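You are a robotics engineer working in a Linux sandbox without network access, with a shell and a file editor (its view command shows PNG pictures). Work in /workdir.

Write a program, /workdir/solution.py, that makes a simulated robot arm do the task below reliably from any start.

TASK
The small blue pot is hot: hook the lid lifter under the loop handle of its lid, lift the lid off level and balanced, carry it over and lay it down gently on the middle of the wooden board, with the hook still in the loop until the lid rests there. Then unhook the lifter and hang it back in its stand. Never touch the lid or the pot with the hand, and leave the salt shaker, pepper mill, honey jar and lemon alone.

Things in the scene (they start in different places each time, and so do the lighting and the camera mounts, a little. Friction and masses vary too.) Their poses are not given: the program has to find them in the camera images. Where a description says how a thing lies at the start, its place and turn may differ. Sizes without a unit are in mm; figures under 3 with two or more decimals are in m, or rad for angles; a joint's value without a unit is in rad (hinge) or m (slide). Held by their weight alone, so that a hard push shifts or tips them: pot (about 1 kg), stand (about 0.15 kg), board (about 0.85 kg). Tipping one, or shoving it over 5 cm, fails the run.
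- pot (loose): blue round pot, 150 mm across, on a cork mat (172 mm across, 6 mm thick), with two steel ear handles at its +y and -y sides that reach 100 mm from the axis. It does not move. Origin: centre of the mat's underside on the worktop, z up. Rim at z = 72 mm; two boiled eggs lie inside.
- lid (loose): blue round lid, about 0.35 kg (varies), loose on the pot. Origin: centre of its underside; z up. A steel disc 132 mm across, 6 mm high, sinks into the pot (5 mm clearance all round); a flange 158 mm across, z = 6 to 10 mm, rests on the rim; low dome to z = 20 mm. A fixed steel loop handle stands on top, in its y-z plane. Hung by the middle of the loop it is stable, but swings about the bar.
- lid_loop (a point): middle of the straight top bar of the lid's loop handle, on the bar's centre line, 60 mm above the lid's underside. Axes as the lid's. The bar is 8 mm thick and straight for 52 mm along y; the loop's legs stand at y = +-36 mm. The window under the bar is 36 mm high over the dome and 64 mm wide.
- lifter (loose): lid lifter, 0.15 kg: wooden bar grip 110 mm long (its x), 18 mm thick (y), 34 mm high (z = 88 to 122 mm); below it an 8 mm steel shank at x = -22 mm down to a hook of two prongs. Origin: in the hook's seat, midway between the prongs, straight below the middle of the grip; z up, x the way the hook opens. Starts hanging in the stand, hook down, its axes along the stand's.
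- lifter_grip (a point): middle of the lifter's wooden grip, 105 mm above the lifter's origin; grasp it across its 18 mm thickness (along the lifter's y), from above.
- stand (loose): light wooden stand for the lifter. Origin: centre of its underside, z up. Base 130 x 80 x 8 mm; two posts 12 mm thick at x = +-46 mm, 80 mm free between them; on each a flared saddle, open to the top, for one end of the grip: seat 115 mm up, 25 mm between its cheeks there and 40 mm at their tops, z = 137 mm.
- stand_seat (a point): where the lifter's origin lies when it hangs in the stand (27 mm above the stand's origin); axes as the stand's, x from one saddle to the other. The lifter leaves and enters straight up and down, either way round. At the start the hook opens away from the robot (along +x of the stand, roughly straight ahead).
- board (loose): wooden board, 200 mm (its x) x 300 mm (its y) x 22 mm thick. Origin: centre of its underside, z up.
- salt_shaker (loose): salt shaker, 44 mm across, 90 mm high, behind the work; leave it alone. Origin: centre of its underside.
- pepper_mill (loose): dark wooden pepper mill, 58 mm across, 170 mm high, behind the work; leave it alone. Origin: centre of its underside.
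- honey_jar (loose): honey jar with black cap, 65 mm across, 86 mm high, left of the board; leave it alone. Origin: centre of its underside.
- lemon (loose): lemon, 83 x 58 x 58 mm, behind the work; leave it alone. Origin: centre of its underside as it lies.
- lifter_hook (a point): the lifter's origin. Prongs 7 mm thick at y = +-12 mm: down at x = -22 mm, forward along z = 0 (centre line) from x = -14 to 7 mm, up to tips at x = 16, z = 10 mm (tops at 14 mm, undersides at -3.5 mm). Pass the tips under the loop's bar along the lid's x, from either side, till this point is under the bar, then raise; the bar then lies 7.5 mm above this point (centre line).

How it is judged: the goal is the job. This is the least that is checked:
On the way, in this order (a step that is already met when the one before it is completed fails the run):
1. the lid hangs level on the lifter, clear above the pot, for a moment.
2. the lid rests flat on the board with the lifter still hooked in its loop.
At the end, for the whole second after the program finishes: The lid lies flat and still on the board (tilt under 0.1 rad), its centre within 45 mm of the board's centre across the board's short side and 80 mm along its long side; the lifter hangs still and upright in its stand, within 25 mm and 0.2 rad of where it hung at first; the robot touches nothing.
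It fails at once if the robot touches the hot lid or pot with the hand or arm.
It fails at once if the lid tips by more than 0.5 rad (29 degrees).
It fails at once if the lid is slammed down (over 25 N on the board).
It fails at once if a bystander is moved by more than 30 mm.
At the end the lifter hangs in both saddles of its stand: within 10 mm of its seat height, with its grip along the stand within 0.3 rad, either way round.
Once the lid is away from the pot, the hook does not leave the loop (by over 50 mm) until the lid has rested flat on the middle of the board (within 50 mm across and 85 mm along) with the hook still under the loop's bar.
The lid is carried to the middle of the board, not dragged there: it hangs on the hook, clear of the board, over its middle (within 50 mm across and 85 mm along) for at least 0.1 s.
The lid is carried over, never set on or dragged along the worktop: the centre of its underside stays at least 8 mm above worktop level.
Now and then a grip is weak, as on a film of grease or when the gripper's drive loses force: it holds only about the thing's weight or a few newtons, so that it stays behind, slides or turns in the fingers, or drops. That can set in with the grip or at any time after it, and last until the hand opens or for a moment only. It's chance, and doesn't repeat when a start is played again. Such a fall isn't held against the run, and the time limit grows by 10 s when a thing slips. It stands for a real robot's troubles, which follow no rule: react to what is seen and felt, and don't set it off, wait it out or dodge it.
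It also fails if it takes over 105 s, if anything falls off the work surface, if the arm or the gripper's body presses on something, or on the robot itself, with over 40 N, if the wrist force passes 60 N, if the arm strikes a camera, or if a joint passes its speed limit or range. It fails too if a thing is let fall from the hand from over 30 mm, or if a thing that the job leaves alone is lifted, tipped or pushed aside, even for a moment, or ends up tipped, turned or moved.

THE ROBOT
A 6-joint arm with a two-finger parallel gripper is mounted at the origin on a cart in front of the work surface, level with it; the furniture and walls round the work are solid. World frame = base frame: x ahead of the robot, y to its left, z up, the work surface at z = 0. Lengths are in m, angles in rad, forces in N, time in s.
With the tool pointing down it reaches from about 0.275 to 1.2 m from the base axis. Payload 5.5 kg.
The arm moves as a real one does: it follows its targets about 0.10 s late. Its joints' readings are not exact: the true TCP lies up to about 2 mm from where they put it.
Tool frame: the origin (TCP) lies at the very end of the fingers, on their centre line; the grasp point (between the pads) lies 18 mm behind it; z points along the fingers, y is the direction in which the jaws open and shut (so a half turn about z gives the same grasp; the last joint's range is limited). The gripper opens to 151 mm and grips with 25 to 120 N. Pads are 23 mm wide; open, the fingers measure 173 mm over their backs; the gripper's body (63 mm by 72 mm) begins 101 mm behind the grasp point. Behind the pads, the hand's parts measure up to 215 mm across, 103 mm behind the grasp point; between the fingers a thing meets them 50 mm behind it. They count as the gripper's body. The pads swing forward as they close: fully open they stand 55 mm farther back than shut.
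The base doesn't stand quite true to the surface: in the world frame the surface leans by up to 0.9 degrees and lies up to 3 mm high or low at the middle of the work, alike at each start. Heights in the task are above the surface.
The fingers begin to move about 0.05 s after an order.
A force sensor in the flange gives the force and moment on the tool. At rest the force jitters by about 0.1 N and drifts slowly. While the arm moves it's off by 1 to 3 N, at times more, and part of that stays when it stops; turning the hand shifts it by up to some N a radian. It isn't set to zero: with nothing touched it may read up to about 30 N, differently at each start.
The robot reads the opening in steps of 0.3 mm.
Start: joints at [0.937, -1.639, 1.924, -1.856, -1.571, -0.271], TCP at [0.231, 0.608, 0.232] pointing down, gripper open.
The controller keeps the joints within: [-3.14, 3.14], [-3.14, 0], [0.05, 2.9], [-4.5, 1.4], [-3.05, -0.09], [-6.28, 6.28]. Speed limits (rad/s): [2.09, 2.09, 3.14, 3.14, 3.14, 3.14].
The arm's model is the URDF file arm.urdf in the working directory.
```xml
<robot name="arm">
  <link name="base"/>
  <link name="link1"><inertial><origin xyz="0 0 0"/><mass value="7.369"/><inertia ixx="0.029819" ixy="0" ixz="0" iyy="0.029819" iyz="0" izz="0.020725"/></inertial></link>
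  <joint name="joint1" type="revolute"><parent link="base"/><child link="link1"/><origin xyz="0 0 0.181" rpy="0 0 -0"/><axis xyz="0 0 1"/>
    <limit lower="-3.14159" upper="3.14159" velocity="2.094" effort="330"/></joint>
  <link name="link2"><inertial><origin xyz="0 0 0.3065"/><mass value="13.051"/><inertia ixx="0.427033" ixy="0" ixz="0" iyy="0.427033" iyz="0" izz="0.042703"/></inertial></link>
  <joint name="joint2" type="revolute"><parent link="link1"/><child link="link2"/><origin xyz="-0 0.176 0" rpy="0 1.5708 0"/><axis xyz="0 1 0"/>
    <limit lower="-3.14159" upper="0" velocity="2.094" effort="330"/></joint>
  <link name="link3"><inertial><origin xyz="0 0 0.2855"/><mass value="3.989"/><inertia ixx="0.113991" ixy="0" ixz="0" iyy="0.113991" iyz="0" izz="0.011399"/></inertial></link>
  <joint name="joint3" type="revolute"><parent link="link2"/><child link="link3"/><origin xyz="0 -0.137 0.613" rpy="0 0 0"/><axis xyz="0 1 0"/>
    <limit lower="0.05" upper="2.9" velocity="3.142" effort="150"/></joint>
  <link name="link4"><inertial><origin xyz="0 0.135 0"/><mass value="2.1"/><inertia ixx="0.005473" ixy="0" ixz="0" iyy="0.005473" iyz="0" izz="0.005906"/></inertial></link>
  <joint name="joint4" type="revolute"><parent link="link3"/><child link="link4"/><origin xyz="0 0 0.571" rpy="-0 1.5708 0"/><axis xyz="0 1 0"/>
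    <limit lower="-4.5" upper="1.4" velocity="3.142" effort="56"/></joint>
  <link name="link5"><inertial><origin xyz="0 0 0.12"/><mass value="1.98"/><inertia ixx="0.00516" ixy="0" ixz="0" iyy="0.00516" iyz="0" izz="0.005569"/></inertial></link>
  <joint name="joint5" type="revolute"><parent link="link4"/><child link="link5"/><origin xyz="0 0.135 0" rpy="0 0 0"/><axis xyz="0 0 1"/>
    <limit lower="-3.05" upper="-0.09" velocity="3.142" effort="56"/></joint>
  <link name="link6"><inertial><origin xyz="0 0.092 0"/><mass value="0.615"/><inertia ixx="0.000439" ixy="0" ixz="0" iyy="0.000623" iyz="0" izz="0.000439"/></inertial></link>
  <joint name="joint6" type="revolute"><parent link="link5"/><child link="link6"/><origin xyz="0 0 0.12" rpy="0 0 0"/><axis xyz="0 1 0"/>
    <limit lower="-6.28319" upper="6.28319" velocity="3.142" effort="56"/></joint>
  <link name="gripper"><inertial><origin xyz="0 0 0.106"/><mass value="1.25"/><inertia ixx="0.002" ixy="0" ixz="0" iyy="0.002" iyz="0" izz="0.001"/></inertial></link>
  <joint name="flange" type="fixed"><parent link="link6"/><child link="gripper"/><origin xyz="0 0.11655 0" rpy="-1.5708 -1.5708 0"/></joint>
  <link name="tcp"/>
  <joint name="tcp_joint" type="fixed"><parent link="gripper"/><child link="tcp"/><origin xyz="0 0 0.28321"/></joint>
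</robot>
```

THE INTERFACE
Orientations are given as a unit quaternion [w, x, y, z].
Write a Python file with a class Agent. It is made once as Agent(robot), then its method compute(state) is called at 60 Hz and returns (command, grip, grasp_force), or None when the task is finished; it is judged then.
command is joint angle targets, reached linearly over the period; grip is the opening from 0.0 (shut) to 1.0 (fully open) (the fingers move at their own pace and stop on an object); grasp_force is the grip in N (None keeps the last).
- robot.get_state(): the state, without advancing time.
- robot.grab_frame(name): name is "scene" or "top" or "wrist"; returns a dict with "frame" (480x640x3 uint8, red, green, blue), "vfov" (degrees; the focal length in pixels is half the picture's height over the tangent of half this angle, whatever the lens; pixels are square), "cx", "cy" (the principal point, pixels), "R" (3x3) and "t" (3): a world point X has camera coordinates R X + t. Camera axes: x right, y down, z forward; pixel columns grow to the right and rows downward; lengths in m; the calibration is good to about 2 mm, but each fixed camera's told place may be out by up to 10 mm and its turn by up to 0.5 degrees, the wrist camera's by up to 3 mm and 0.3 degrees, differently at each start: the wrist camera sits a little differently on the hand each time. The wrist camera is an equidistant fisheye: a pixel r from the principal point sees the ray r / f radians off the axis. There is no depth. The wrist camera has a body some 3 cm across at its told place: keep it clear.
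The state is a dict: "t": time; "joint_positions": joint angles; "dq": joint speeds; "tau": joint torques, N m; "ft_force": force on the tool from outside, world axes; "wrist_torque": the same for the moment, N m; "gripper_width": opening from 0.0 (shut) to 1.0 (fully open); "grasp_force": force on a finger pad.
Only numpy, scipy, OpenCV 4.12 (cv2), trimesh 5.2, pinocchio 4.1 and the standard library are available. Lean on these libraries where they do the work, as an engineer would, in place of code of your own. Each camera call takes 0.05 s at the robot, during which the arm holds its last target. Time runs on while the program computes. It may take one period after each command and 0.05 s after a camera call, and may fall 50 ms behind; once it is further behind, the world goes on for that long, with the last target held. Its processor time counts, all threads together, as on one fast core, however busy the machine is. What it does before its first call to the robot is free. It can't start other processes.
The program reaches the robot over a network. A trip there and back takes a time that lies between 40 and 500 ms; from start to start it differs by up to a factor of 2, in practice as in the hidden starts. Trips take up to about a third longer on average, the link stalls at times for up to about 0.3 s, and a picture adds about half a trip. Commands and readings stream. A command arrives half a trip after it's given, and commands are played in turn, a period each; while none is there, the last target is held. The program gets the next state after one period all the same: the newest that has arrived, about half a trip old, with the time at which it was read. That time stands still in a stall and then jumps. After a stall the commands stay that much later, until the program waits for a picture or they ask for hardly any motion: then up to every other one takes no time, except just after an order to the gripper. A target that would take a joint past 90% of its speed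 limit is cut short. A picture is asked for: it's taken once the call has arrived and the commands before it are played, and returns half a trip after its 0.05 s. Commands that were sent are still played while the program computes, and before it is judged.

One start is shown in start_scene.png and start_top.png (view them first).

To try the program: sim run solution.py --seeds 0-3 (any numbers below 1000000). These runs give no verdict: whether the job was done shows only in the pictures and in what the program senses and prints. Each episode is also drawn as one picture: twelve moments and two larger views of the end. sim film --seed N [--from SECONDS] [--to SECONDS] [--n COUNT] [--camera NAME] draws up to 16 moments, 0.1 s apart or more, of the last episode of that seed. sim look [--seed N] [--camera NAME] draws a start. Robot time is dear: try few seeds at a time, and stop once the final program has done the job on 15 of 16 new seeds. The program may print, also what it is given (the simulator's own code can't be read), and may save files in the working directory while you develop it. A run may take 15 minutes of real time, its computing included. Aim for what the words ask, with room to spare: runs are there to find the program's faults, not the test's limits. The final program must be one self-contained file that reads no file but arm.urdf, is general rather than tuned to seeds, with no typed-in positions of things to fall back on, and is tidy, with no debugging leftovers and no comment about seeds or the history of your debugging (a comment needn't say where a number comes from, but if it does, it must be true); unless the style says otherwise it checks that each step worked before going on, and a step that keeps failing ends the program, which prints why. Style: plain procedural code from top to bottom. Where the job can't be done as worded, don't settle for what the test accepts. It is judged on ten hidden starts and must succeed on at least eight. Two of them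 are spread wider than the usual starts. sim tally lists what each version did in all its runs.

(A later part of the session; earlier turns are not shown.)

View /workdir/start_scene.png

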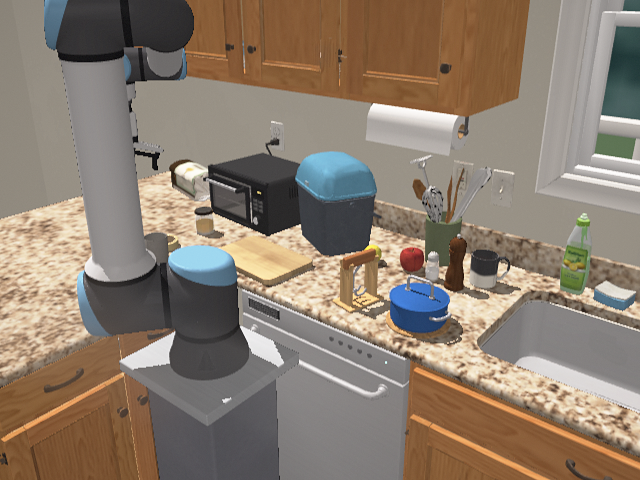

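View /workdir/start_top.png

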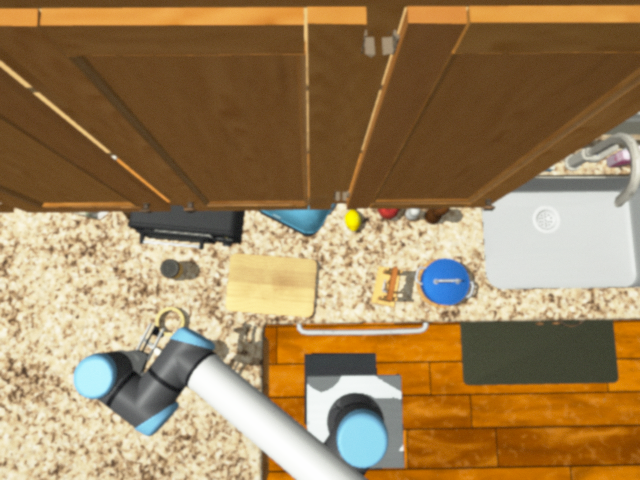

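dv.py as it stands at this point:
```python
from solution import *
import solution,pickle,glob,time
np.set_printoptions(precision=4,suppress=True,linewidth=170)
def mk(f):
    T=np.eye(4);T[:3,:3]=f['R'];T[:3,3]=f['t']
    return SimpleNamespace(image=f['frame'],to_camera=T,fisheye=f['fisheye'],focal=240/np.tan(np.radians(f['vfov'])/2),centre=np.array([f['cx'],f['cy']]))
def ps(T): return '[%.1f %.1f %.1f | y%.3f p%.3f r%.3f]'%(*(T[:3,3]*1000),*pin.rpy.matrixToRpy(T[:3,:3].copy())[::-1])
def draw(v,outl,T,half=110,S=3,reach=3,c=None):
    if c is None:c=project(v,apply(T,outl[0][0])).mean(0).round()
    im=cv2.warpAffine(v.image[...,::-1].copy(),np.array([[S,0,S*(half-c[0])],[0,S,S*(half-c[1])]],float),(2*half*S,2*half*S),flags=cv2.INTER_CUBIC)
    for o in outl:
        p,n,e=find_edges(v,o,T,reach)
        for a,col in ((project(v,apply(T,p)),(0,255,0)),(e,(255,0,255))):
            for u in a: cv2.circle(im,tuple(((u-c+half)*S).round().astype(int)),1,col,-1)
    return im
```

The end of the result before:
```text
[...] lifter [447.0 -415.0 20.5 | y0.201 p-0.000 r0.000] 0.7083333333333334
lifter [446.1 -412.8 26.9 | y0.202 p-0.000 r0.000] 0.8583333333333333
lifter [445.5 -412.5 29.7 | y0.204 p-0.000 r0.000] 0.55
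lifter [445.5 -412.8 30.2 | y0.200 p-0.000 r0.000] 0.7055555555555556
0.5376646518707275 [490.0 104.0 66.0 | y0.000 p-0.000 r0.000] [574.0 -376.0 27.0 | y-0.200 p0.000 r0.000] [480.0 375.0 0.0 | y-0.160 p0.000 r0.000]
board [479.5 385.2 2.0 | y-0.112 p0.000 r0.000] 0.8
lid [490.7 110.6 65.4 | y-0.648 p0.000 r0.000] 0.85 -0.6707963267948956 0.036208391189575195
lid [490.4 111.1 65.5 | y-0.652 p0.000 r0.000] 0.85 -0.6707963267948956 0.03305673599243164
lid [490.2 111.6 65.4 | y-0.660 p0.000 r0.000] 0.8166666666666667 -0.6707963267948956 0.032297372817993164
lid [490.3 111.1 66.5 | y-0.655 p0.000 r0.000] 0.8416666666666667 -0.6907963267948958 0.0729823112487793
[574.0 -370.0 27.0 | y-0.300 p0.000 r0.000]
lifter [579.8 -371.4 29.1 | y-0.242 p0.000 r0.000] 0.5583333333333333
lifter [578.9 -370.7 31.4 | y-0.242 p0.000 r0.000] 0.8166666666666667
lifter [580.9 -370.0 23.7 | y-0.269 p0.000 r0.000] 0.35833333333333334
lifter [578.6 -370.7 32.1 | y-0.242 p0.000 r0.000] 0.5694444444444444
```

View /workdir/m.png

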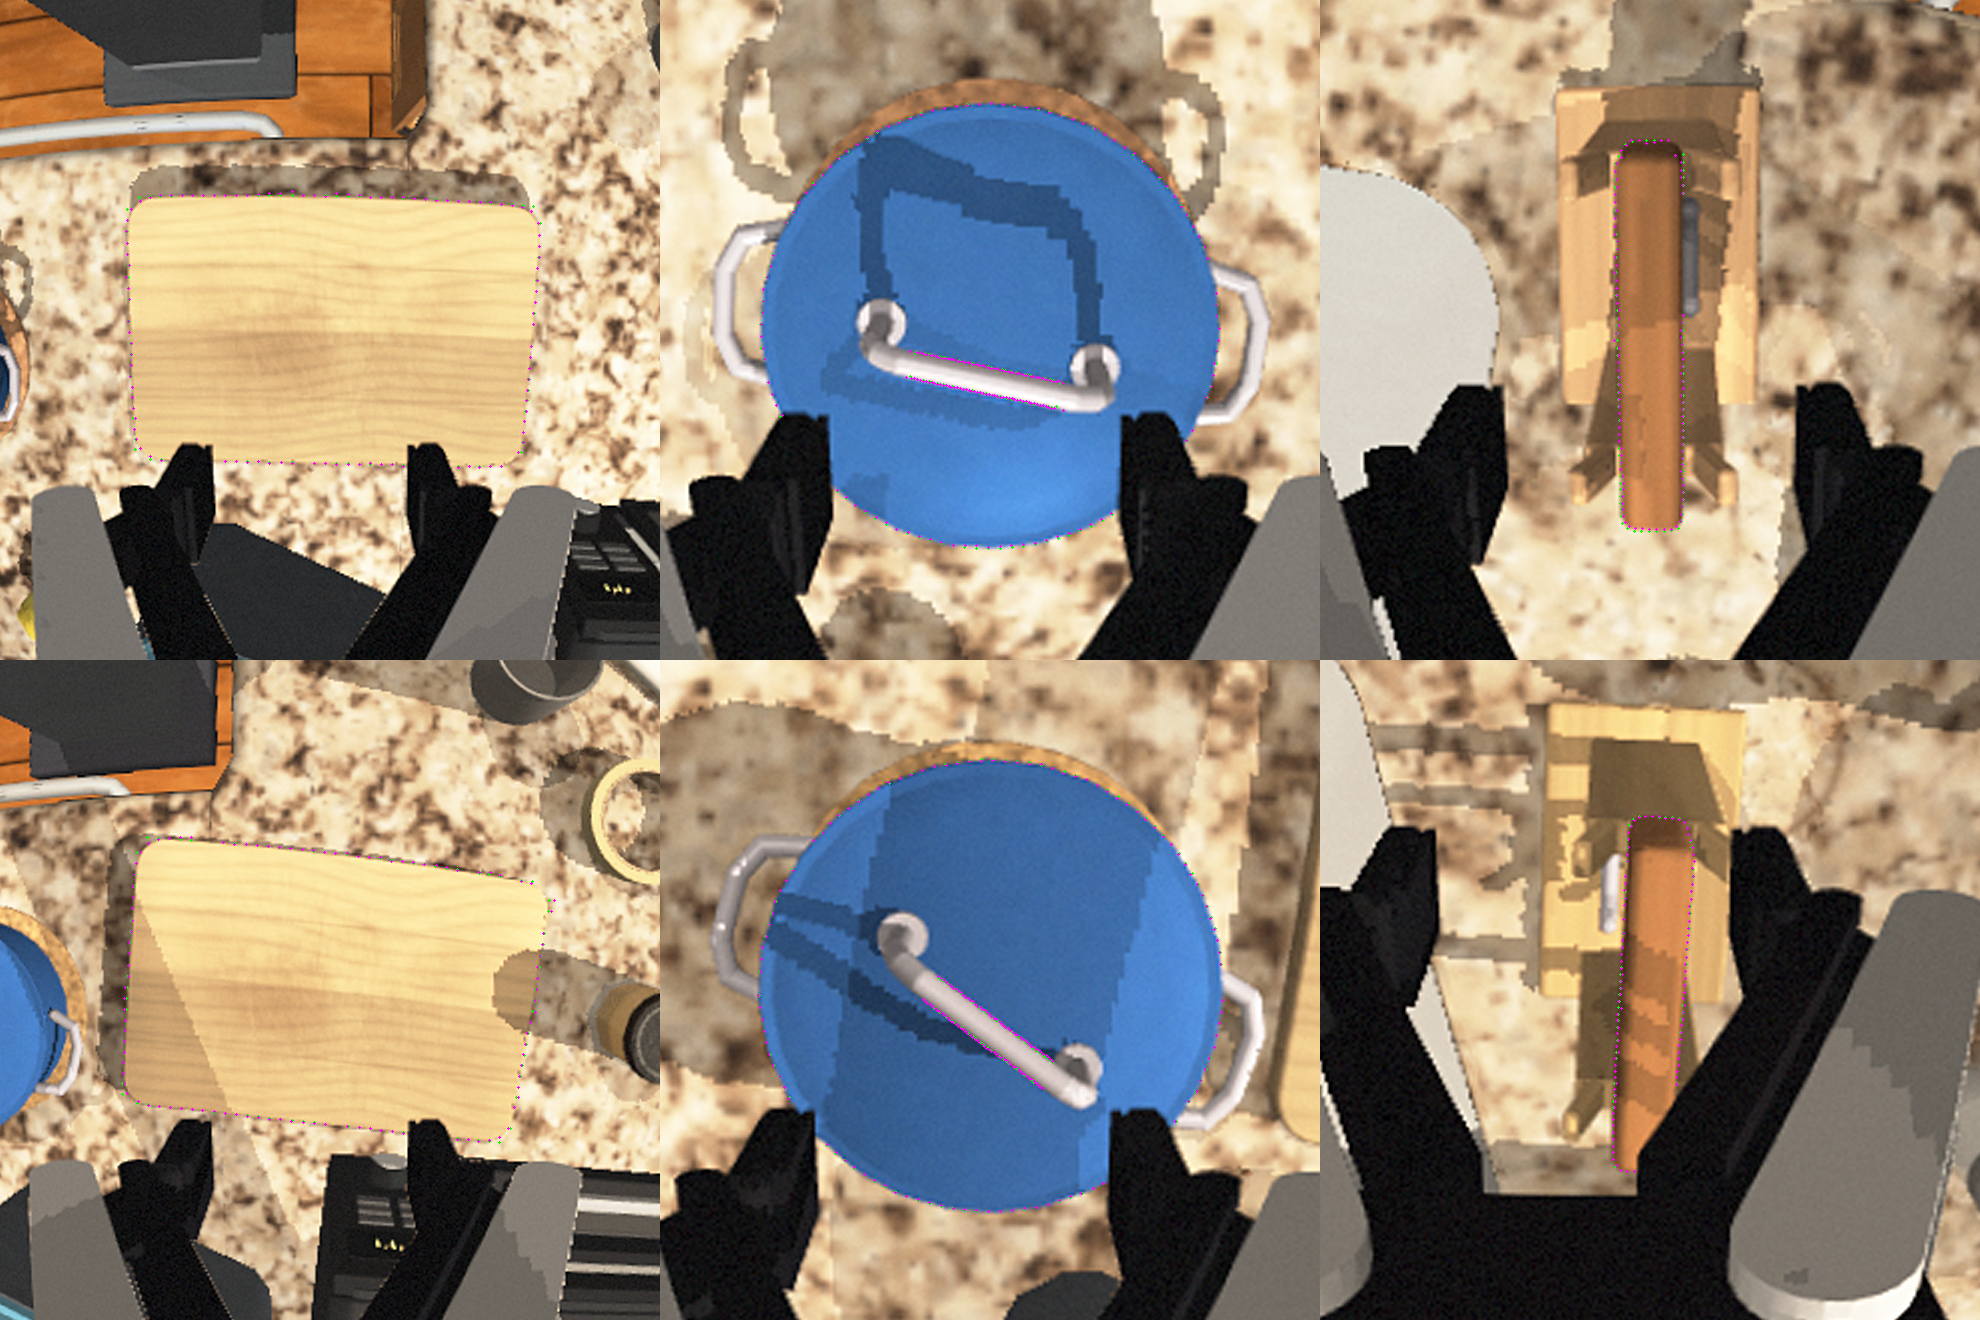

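```bash
cd /workdir; cp solution.py part1.py; cat > part2.py <<'E'


# ---------------------------------------------------------------- arm, gripper, cameras

def command(rig):
    return rig.q, rig.opening / FULL_OPENING, GRIP_FORCE


def width(rig):
    return rig.state["gripper_width"] * FULL_OPENING


def wait(rig, seconds):
    for _ in range(round(seconds * RATE)):
        yield command(rig)


def settle(rig):
    """Wait until the readings show that the arm has reached its target."""
    for _ in range(3 * RATE):
        yield command(rig)
        if abs(rig.state["joint_positions"] - rig.q).max() < 3e-4:
            return
    raise Fault("the arm does not reach its target")


def smooth_steps(seconds):
    u = np.linspace(0, 1, int(seconds * RATE) + 2)[1:]
    return u ** 3 * (10 - 15 * u + 6 * u ** 2)


def move(rig, target, speed=0.25, max_force=25.0):
    """Move the tool in a straight line at a mean speed; stop if it meets a force."""
    start = forward(rig.q)
    turn = pin.log3(start[:3, :3].T @ target[:3, :3])
    distance = norm(target[:3, 3] - start[:3, 3])
    force_before = rig.state["ft_force"]
    for s in smooth_steps(max(distance / speed, norm(turn) / 0.7, 2.5 * np.sqrt(distance), 0.2)):
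        T = np.eye(4)
        T[:3, :3] = start[:3, :3] @ pin.exp3(s * turn)
        T[:3, 3] = start[:3, 3] + s * (target[:3, 3] - start[:3, 3])
        rig.q = inverse(T, rig.q)
        yield command(rig)
        if norm(rig.state["ft_force"] - force_before) > max_force:
            rig.q = np.array(rig.state["joint_positions"])
            raise Fault("the hand met an obstacle")


def swing(rig, target):
    """Move in joint space, for the long turn from the start to the work."""
    start = rig.q
    bearing = np.arctan2(target[1, 3], target[0, 3])
    goal = inverse(target, np.r_[bearing - 0.3, start[1:5], bearing - 0.3 - np.pi])
    for s in smooth_steps(max(abs(goal - start).max() / 1.1, 1.0)):
        rig.q = start + s * (goal - start)
        yield command(rig)


def set_opening(rig, opening):
    """Open or shut the fingers and wait until they stand still."""
    rig.opening = opening
    widths = []
    for _ in range(4 * RATE):
        yield command(rig)
        widths.append(width(rig))
        stopped = len(widths) > 12 and np.ptp(widths[-12:]) < 0.0005
        if abs(widths[-1] - opening) < 0.002 or (stopped and abs(widths[-1] - widths[0]) > 0.002):
            return


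def picture(rig, name):
    frame = rig.robot.grab_frame(name)
    to_camera = np.eye(4)
    to_camera[:3, :3], to_camera[:3, 3] = frame["R"], frame["t"]
    if name == "wrist":
        to_camera = shift(x=rig.camera_offset) @ to_camera
    return SimpleNamespace(image=frame["frame"], to_camera=to_camera, fisheye=name == "wrist",
                           focal=240 / np.tan(np.radians(frame["vfov"]) / 2),
                           centre=np.array([frame["cx"], frame["cy"]]))


def look(rig):
    yield from settle(rig)
    return picture(rig, "wrist")


def look_from(rig, T, x, y, z):
    """Wrist picture with the tool at x, y in the frame T of a thing and at height z."""
    target = hand_down(apply(T, (x, y, 0)), yaw_of(T))
    target[0, 3], target[2, 3] = np.clip(target[0, 3], 0.36, WRIST_MAX_X), z
    yield from move(rig, target)
    return (yield from look(rig))


def centre_wrist_camera(rig, view):
    """Correct the wrist camera's sideways place by the two black pads in its picture."""
    y = np.arange(0.0, 0.04, 0.0002)
    rows = [np.c_[np.full_like(y, x), y, np.full_like(y, z)] for x in (0.0, 0.004, 0.008) for z in (-0.011, -0.008)]
    sides = []
    for side in (1, -1):
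        points = apply(forward(rig.q), np.array(rows) * (1, side, 1))
        black = colours_at(view, project(view, points)).max(-1) < 45
        sides.append(np.median(y[black.argmax(1)]))
    print("pads", sides, width(rig))
    if abs(sum(sides) - width(rig)) < 0.005:
        rig.camera_offset += (sides[0] - sides[1]) / 2


# ---------------------------------------------------------------- measuring the things

def measure_board(rig, rough):
    yield from swing(rig, hand_down((min(rough[0, 3] + 0.03, WRIST_MAX_X), rough[1, 3], 0.30), 0))
    view = yield from look(rig)
    board, share = fit_pose([view], [BOARD_OUTLINE], rough, (0.02, 0.02, 0.004, 0.1, 0, 0), (20, 10, 5, 3))
    print("board", ps(board), share)
    if share < 0.35:
        raise Fault("the board's edges are not clear")
    return board


def measure_lid(rig, rough):
    views = []
    for y in (0.045, -0.045):
        views.append((yield from look_from(rig, rough, 0.04, y, 0.21)))
    lid = find_lid(views[0], rough[2, 3], around(rough, 0.15))
    lid, _ = fit_pose(views, [FLANGE_OUTLINE], lid, (0.01, 0.01, 0.01, 0, 0, 0))
    lid, share = fit_pose(views, [FLANGE_OUTLINE, BAR_OUTLINE], find_loop_yaw(views[0], lid),
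                          (0.005, 0.005, 0.005, 0.1, 0, 0), (4, 3))
    print("lid", ps(lid), share)
    if share < 0.5:
        raise Fault("the lid and its loop are not clear")
    return lid


def measure_hanging_lifter(rig, rough):
    views = []
    for y in (0.04, -0.04):
        views.append((yield from look_from(rig, rough, 0.0, y, 0.21)))
    lifter = find_hanging_lifter(views[0], around(rough, 0.11), 0.002)
    lifter, share = fit_pose(views, [GRIP_OUTLINE], lifter, (0.01, 0.01, 0.01, 0.1, 0, 0))
    print("lifter", ps(lifter), share)
    if share < 0.4:
        raise Fault("the lifter's grip is not clear")
    return lifter


def inspect(rig, tag, lid=None):
    view = yield from look(rig)
    tool = forward(rig.q)
    T, share = fit_pose([view], [GRIP_OUTLINE], tool @ rig.held @ shift(), (0.005, 0.003, 0.005, 0, 0.05, 0))
    print(tag, "t %.1f" % rig.state["t"], ps(inv(tool @ rig.held) @ T), "%.2f" % share, "w %.1f f %.1f" % (1000 * width(rig), rig.state["grasp_force"]), rig.state["ft_force"].round(1))
    view.tag, view.lifter, view.lid = tag, tool @ rig.held, lid
    if lid is not None:
        L, share = fit_pose([view], [FLANGE_OUTLINE], lid, (0.01, 0.01, 0.01, 0, 0, 0))
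        print("   lid", ps(inv(lid) @ L), "%.2f" % share)


def move_hook(rig, hook, speed=0.25, max_force=25.0):
    yield from move(rig, hook @ inv(rig.held), speed, max_force)


def do_job(rig):
    rig.q = np.array(rig.state["joint_positions"])
    top = picture(rig, "top")
    lid, seat, board = find_lid(top, LID_ON_POT_Z, COUNTER), find_hanging_lifter(top, COUNTER, 0.003), find_board(top)
    yield from move(rig, at_height(forward(rig.q), 0.30))
    board = yield from measure_board(rig, board)
    lid = yield from measure_lid(rig, lid)
    seat = yield from measure_hanging_lifter(rig, seat)
    lean = np.clip((max(seat[0, 3], lid[0, 3]) - WRIST_MAX_X) / 0.33, 0, 0.22)
    rig.held = inv(pose((0, 0, GRIP_Z - 0.006), pitch=-lean) @ hand_down((0, 0, -0.018), 0))
    rig.opening = APPROACH_OPENING
    yield from move_hook(rig, seat @ shift(z=0.09))
    yield from set_opening(rig, APPROACH_OPENING)
    view = yield from look(rig)
    centre_wrist_camera(rig, view)
    seat, share = fit_pose([picture(rig, "wrist")], [GRIP_OUTLINE], seat, (0.003, 0.005, 0.0005, 0.02, 0, 0))
    print("lifter", ps(seat), share)
    yield from move_hook(rig, seat, 0.08, 10)
    yield from inspect(rig, "open")
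    yield from set_opening(rig, 0.0)
    yield from inspect(rig, "shut")
    yield from move_hook(rig, seat @ shift(z=0.012), 0.03)
    yield from inspect(rig, "up")
    yield from move_hook(rig, at_height(seat, CLEAR_Z), 0.15)
    before = lid @ shift(-0.045, 0, HOOK_PASS_Z)
    yield from move_hook(rig, at_height(before, CLEAR_Z))
    yield from move_hook(rig, before, 0.1, 10)
    yield from inspect(rig, "before", lid)
    yield from move_hook(rig, lid @ shift(0.001, 0, HOOK_PASS_Z), 0.04, 8)
    yield from inspect(rig, "in", lid)
    up = lid @ shift(z=0.012)
    yield from move_hook(rig, up @ shift(0.001, 0, HOOK_CARRY_Z), 0.02)
    yield from inspect(rig, "hang", up)
    yield from move_hook(rig, at_height(lid, CLEAR_Z + HOOK_CARRY_Z), 0.1)
    rest = pose(apply(board, (0, 0, BOARD_SIZE[2])), yaw_of(lid))
    yield from move_hook(rig, at_height(rest, CLEAR_Z + HOOK_CARRY_Z), 0.2)
    yield from move_hook(rig, rest @ shift(0.001, 0, HOOK_CARRY_Z + 0.012), 0.12)
    yield from inspect(rig, "over", rest @ shift(z=0.012))
    yield from move_hook(rig, rest @ shift(0.001, 0, HOOK_CARRY_Z - 0.008), 0.012)
    yield from inspect(rig, "rest", rest)
    yield from move_hook(rig, rest @ shift(0.001, 0, HOOK_PASS_Z), 0.03, 8)
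    out = rest @ shift(-0.045, 0, HOOK_PASS_Z)
    yield from move_hook(rig, out, 0.04, 8)
    yield from inspect(rig, "out", rest)
    yield from move_hook(rig, at_height(out, CLEAR_Z), 0.15)
    yield from move_hook(rig, at_height(seat, CLEAR_Z))
    yield from inspect(rig, "above")
    yield from move_hook(rig, seat @ shift(z=0.03), 0.1, 8)
    yield from move_hook(rig, seat, 0.025, 8)
    yield from inspect(rig, "seat")
    yield from set_opening(rig, APPROACH_OPENING)
    yield from move_hook(rig, seat @ shift(z=0.09), 0.1)
    view = yield from look(rig)
    T, share = fit_pose([view], [GRIP_OUTLINE], seat, (0.01, 0.01, 0.01, 0.1, 0, 0))
    print("end", ps(inv(seat) @ T), share)


def run(rig):
    try:
        yield from do_job(rig)
    except Fault as fault:
        print(f"Stopped: {fault}.")


class Agent:
    def __init__(self, robot):
        self.rig = SimpleNamespace(robot=robot, state=None, q=None, opening=FULL_OPENING,
                                   camera_offset=0.0, held=None)
        self.commands = run(self.rig)

    def compute(self, state):
        self.rig.state = state
        return next(self.commands, None)
E
cat > tail.py <<'E'


import pickle as _p, os as _os
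def ps(T): return '[%.1f %.1f %.1f | y%.3f p%.3f r%.3f]'%(*(T[:3,3]*1000),*pin.rpy.matrixToRpy(T[:3,:3].copy())[::-1])
_V=[];_L=[];_pic=picture
def picture(rig,name):
    v=_pic(rig,name);v.t=rig.state['t'];v.q=rig.q.copy();v.name=name;_V.append(v);return v
_A=Agent
class Agent(_A):
    def compute(s,st):
        c=super().compute(st);_L.append((st,c))
        if c is None:
            n='d/r_%s.pkl'%_os.urandom(3).hex();print(n);_p.dump((_V,_L),open(n,'wb'))
        return c
E
cat part1.py part2.py tail.py > dev.py; sim run dev.py --seeds 1-2
```

```text
seed 1: ran (18.94 s, 0.33 s of it while the program computed)
  peaks (forces smoothed over 0.04 s; joint_speed as a share of its limit): {'wrist_N': 9.42, 'joint_speed': 0.65}
  printed:
    board [428.5 322.3 -0.5 | y0.068 p-0.000 r0.000] 0.7416666666666667
    lid [482.9 -326.1 64.9 | y0.228 p-0.000 r0.000] 0.8895833333333333
    lifter [423.6 -86.1 27.8 | y-0.190 p0.000 r0.000] 0.9875
    pads [np.float64(0.0), np.float64(0.0269)] 0.05010436339522546
    lifter [423.8 -86.2 27.1 | y-0.188 p0.000 r0.000] 0.9916666666666667
    open t 13.7 [0.9 0.1 -0.3 | y0.000 p-0.009 r-0.000] 0.91 w 50.1 f 0.0 [ 3.  -5.4 -6.7]
    Stopped: the arm does not reach its target.
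    d/r_194697.pkl
seed 2: ran (18.37 s, 0.16 s of it while the program computed)
  peaks (forces smoothed over 0.04 s; joint_speed as a share of its limit): {'wrist_N': 9.25, 'joint_speed': 0.65}
  printed:
    board [480.9 357.9 -0.8 | y-0.034 p0.000 r0.000] 0.7666666666666667
    lid [498.8 29.2 63.8 | y-0.376 p0.000 r0.000] 0.89375
    lifter [433.8 -381.2 28.6 | y-0.634 p0.000 r0.000] 0.9291666666666667
    pads [np.float64(0.0261), np.float64(0.0234)] 0.050358700265251986
    lifter [433.4 -382.4 27.4 | y-0.633 p0.000 r0.000] 0.875
    open t 13.0 [0.5 -0.4 -0.8 | y0.000 p-0.004 r-0.000] 0.76 w 50.1 f 0.0 [ -0.9  -3.4 -22.6]
    Stopped: the arm does not reach its target.
    d/r_0285aa.pkl
seed 1 drawn, picture: /workdir/pics/film_6_1.png
seed 2 drawn, picture: /workdir/pics/film_6_2.png
2 run
```

```bash
cd /workdir; python3 -c "
from dv import *
for n in ('194697','0285aa'):
  V,L=pickle.load(open(f'd/r_{n}.pkl','rb'))
  for st,c in L[-260:-130:6]: print('%.2f'%st['t'],(st['joint_positions']-c[0])*1e3,'%.1f %.1f'%(st['gripper_width']*151,st['grasp_force']),st['ft_force'].round(1),st['wrist_torque'].round(2))
  cv2.imwrite(f'm{n}.png',np.hstack([v.image[...,::-1] for v in V[-3:]]))
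cv2.imwrite('m.png',np.vstack([cv2.imread(f'm{n}.png') for n in ('194697','0285aa')]))
"; rm m1*.png m0*.png
```

View /workdir/m.png

```text
13.00 [ -0.0205 -21.6833 -46.4675  67.6935  -0.0049   0.5419] 50.1 0.0 [ 2.9 -6.5 -5.2] [-0.07 -0.11  0.07]
13.10 [ -0.0066 -23.812  -45.1382  68.6523   0.008    0.5309] 50.1 0.0 [ 2.6 -4.8 -7. ] [-0.09 -0.12  0.06]
13.20 [ -0.0042 -23.4836 -40.033   63.4148  -0.0029   0.4982] 50.1 0.0 [ 2.8 -5.4 -5.6] [-0.07 -0.12  0.06]
13.30 [ -0.0202 -19.1617 -29.9265  49.1804   0.0027   0.3677] 50.1 0.0 [ 3.5 -4.7 -6.6] [-0.05 -0.11  0.06]
13.40 [ -0.0085 -12.2588 -17.9664  30.6142  -0.0047   0.225 ] 50.1 0.0 [ 2.9 -5.9 -7.2] [-0.06 -0.1   0.06]
13.50 [-0.0307 -5.3774 -7.5882 13.4559  0.0124  0.1077] 50.1 0.0 [ 2.6 -5.3 -7.1] [-0.07 -0.1   0.05]
13.60 [-0.0174 -1.3247 -1.7916  3.6388  0.0068  0.0251] 50.1 0.0 [ 2.9 -5.8 -7.2] [-0.07 -0.12  0.06]
13.69 [-0.0035 -0.25   -0.1676  0.6615 -0.0012 -0.0054] 50.1 0.0 [ 3.1 -5.5 -6.9] [-0.06 -0.12  0.06]
14.03 [-0.0139  0.0001  0.0002 -0.002  -0.0079 -0.0097] 50.1 0.0 [ 3.2 -5.6 -6.8] [-0.06 -0.11  0.06]
14.12 [ 0.0099  0.0017 -0.0182  0.0052 -0.0104  0.0093] 48.6 0.0 [ 3.2 -5.3 -6.7] [-0.07 -0.12  0.05]
14.22 [ 0.0056 -0.0127  0.0037 -0.0145  0.002   0.0183] 33.1 0.0 [ 3.  -5.4 -6.9] [-0.07 -0.13  0.06]
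14.31 [-0.0017 -0.0091 -0.01    0.0288  0.0626 -0.0002] 19.6 0.1 [ 3.8 -4.7 -6.3] [ 0.07 -0.24  0.05]
14.43 [-0.0155 -0.1484 -0.5629 -0.2059 -0.0261 -0.004 ] 15.8 70.0 [ 2.7 -5.6 -1.4] [-0.06  0.05  0.06]
14.53 [-0.0128 -0.1464 -0.5745 -0.2325 -0.0198 -0.0046] 15.8 70.0 [ 2.4 -5.5 -1.4] [-0.06  0.04  0.06]
14.62 [ 0.0045 -0.162  -0.5469 -0.2369 -0.0368 -0.003 ] 15.8 70.0 [ 2.4 -5.5 -1.4] [-0.06  0.04  0.06]
14.72 [-0.0097 -0.1474 -0.5525 -0.2296 -0.0388 -0.0007] 15.8 70.0 [ 2.5 -5.5 -1.4] [-0.05  0.04  0.06]
14.82 [-0.0084 -0.1586 -0.5475 -0.2216 -0.0277  0.0075] 15.8 70.0 [ 2.5 -5.7 -1.4] [-0.06  0.03  0.06]
14.93 [ 0.0091 -0.1509 -0.56   -0.2201 -0.0411  0.0084] 15.8 70.0 [ 2.5 -5.7 -1.2] [-0.07  0.03  0.06]
15.02 [-0.0042 -0.1415 -0.546  -0.2197 -0.0435  0.003 ] 15.8 70.0 [ 2.6 -5.8 -1.3] [-0.06  0.04  0.06]
15.12 [ 0.002  -0.142  -0.5439 -0.2295 -0.0575 -0.005 ] 15.8 70.0 [ 2.3 -5.4 -1.3] [-0.06  0.04  0.07]
15.22 [-0.0061 -0.1506 -0.5494 -0.2279 -0.0325  0.0098] 15.8 70.0 [ 2.6 -5.5 -1.2] [-0.06  0.05  0.05]
15.32 [-0.0089 -0.1539 -0.5557 -0.2231 -0.0344  0.0009] 15.8 70.0 [ 2.7 -5.4 -1.4] [-0.06  0.05  0.07]
12.32 [  0.6668 -27.7026 -44.217   71.5621  -0.0034   0.8381] 50.1 0.0 [ -0.8  -3.4 -21.7] [-0.22  0.23 -0.03]
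12.41 [  0.675  -29.483  -43.0019  72.2197  -0.0131   0.8386] 50.1 0.0 [ -1.2  -2.8 -21.7] [-0.21  0.22 -0.02]
12.52 [  0.5525 -25.6373 -34.2364  59.8355   0.0109   0.6918] 50.1 0.0 [ -0.4  -4.7 -23.1] [-0.22  0.24 -0.02]
12.61 [  0.4016 -20.2927 -25.397   45.8749  -0.0032   0.5116] 50.1 0.0 [ -1.1  -4.2 -23.1] [-0.21  0.22 -0.02]
12.72 [  0.2208 -11.4657 -13.6059  25.2395   0.002    0.2917] 50.1 0.0 [ -0.5  -3.6 -22.4] [-0.21  0.23 -0.02]
12.82 [ 0.062  -4.5125 -5.1561 10.1716 -0.002   0.1099] 50.1 0.0 [ -1.1  -2.8 -22.8] [-0.21  0.23 -0.03]
12.92 [-0.0081 -0.9472 -1.0162  2.5046 -0.006   0.0141] 50.1 0.0 [ -1.5  -3.2 -22.9] [-0.21  0.21 -0.02]
13.01 [-0.0109 -0.0619 -0.0287  0.4347  0.011   0.0068] 50.1 0.0 [ -1.   -3.2 -22.6] [-0.22  0.22 -0.03]
13.36 [-0.0074  0.0133  0.006   0.0032 -0.0057  0.0002] 50.1 0.0 [ -1.1  -3.4 -22.2] [-0.21  0.22 -0.02]
13.46 [ 0.0006  0.0068  0.0024  0.0032 -0.001  -0.0055] 50.1 0.0 [ -1.1  -3.4 -22.4] [-0.22  0.22 -0.03]
13.55 [ 0.0069 -0.0004 -0.003  -0.0034  0.015   0.01  ] 37.1 0.0 [ -1.   -3.4 -22.7] [-0.22  0.22 -0.02]
13.66 [ 0.0103  0.0169  0.0039 -0.0029 -0.002  -0.0039] 19.6 0.0 [ -1.1  -3.2 -22.4] [-0.21  0.22 -0.02]
13.76 [ 0.014  -0.1992 -0.4789 -0.1705 -0.0012 -0.0044] 15.8 70.1 [ -1.3  -2.9 -17. ] [ 0.01  0.33 -0.02]
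13.86 [ 0.0043 -0.2242 -0.4732 -0.1752  0.0138  0.0061] 15.8 70.1 [ -1.4  -3.  -17.2] [ 0.01  0.33 -0.02]
13.97 [ 0.017  -0.2024 -0.4733 -0.1767 -0.0191 -0.0141] 15.8 70.1 [ -1.4  -2.9 -17. ] [ 0.01  0.33 -0.02]
14.06 [-0.0034 -0.1923 -0.4792 -0.1719 -0.0065 -0.0001] 15.8 70.1 [ -1.4  -3.  -17.1] [ 0.    0.33 -0.02]
14.17 [ 0.0087 -0.2032 -0.491  -0.1729 -0.0035 -0.0143] 15.8 70.1 [ -1.4  -2.9 -17.2] [ 0.01  0.34 -0.02]
14.27 [ 0.0282 -0.2097 -0.4818 -0.1766  0.0152  0.0068] 15.8 70.1 [ -1.5  -2.7 -17.1] [ 0.01  0.33 -0.  ]
14.37 [ 0.007  -0.2008 -0.49   -0.1688  0.0157  0.0041] 15.8 70.1 [ -1.4  -2.7 -17.3] [ 0.01  0.35 -0.02]
14.45 [-0.0071 -0.2038 -0.4973 -0.1718  0.0017  0.0004] 15.8 70.1 [ -1.3  -2.8 -17.2] [ 0.    0.34 -0.02]
14.57 [ 0.0089 -0.2065 -0.4804 -0.163   0.0013 -0.0049] 15.8 70.1 [ -1.2  -2.8 -17.3] [ 0.    0.34 -0.01]
14.66 [ 0.0131 -0.2141 -0.4794 -0.1647  0.0142 -0.0114] 15.8 70.1 [ -1.2  -2.7 -17.2] [ 0.02  0.34 -0.02]
```

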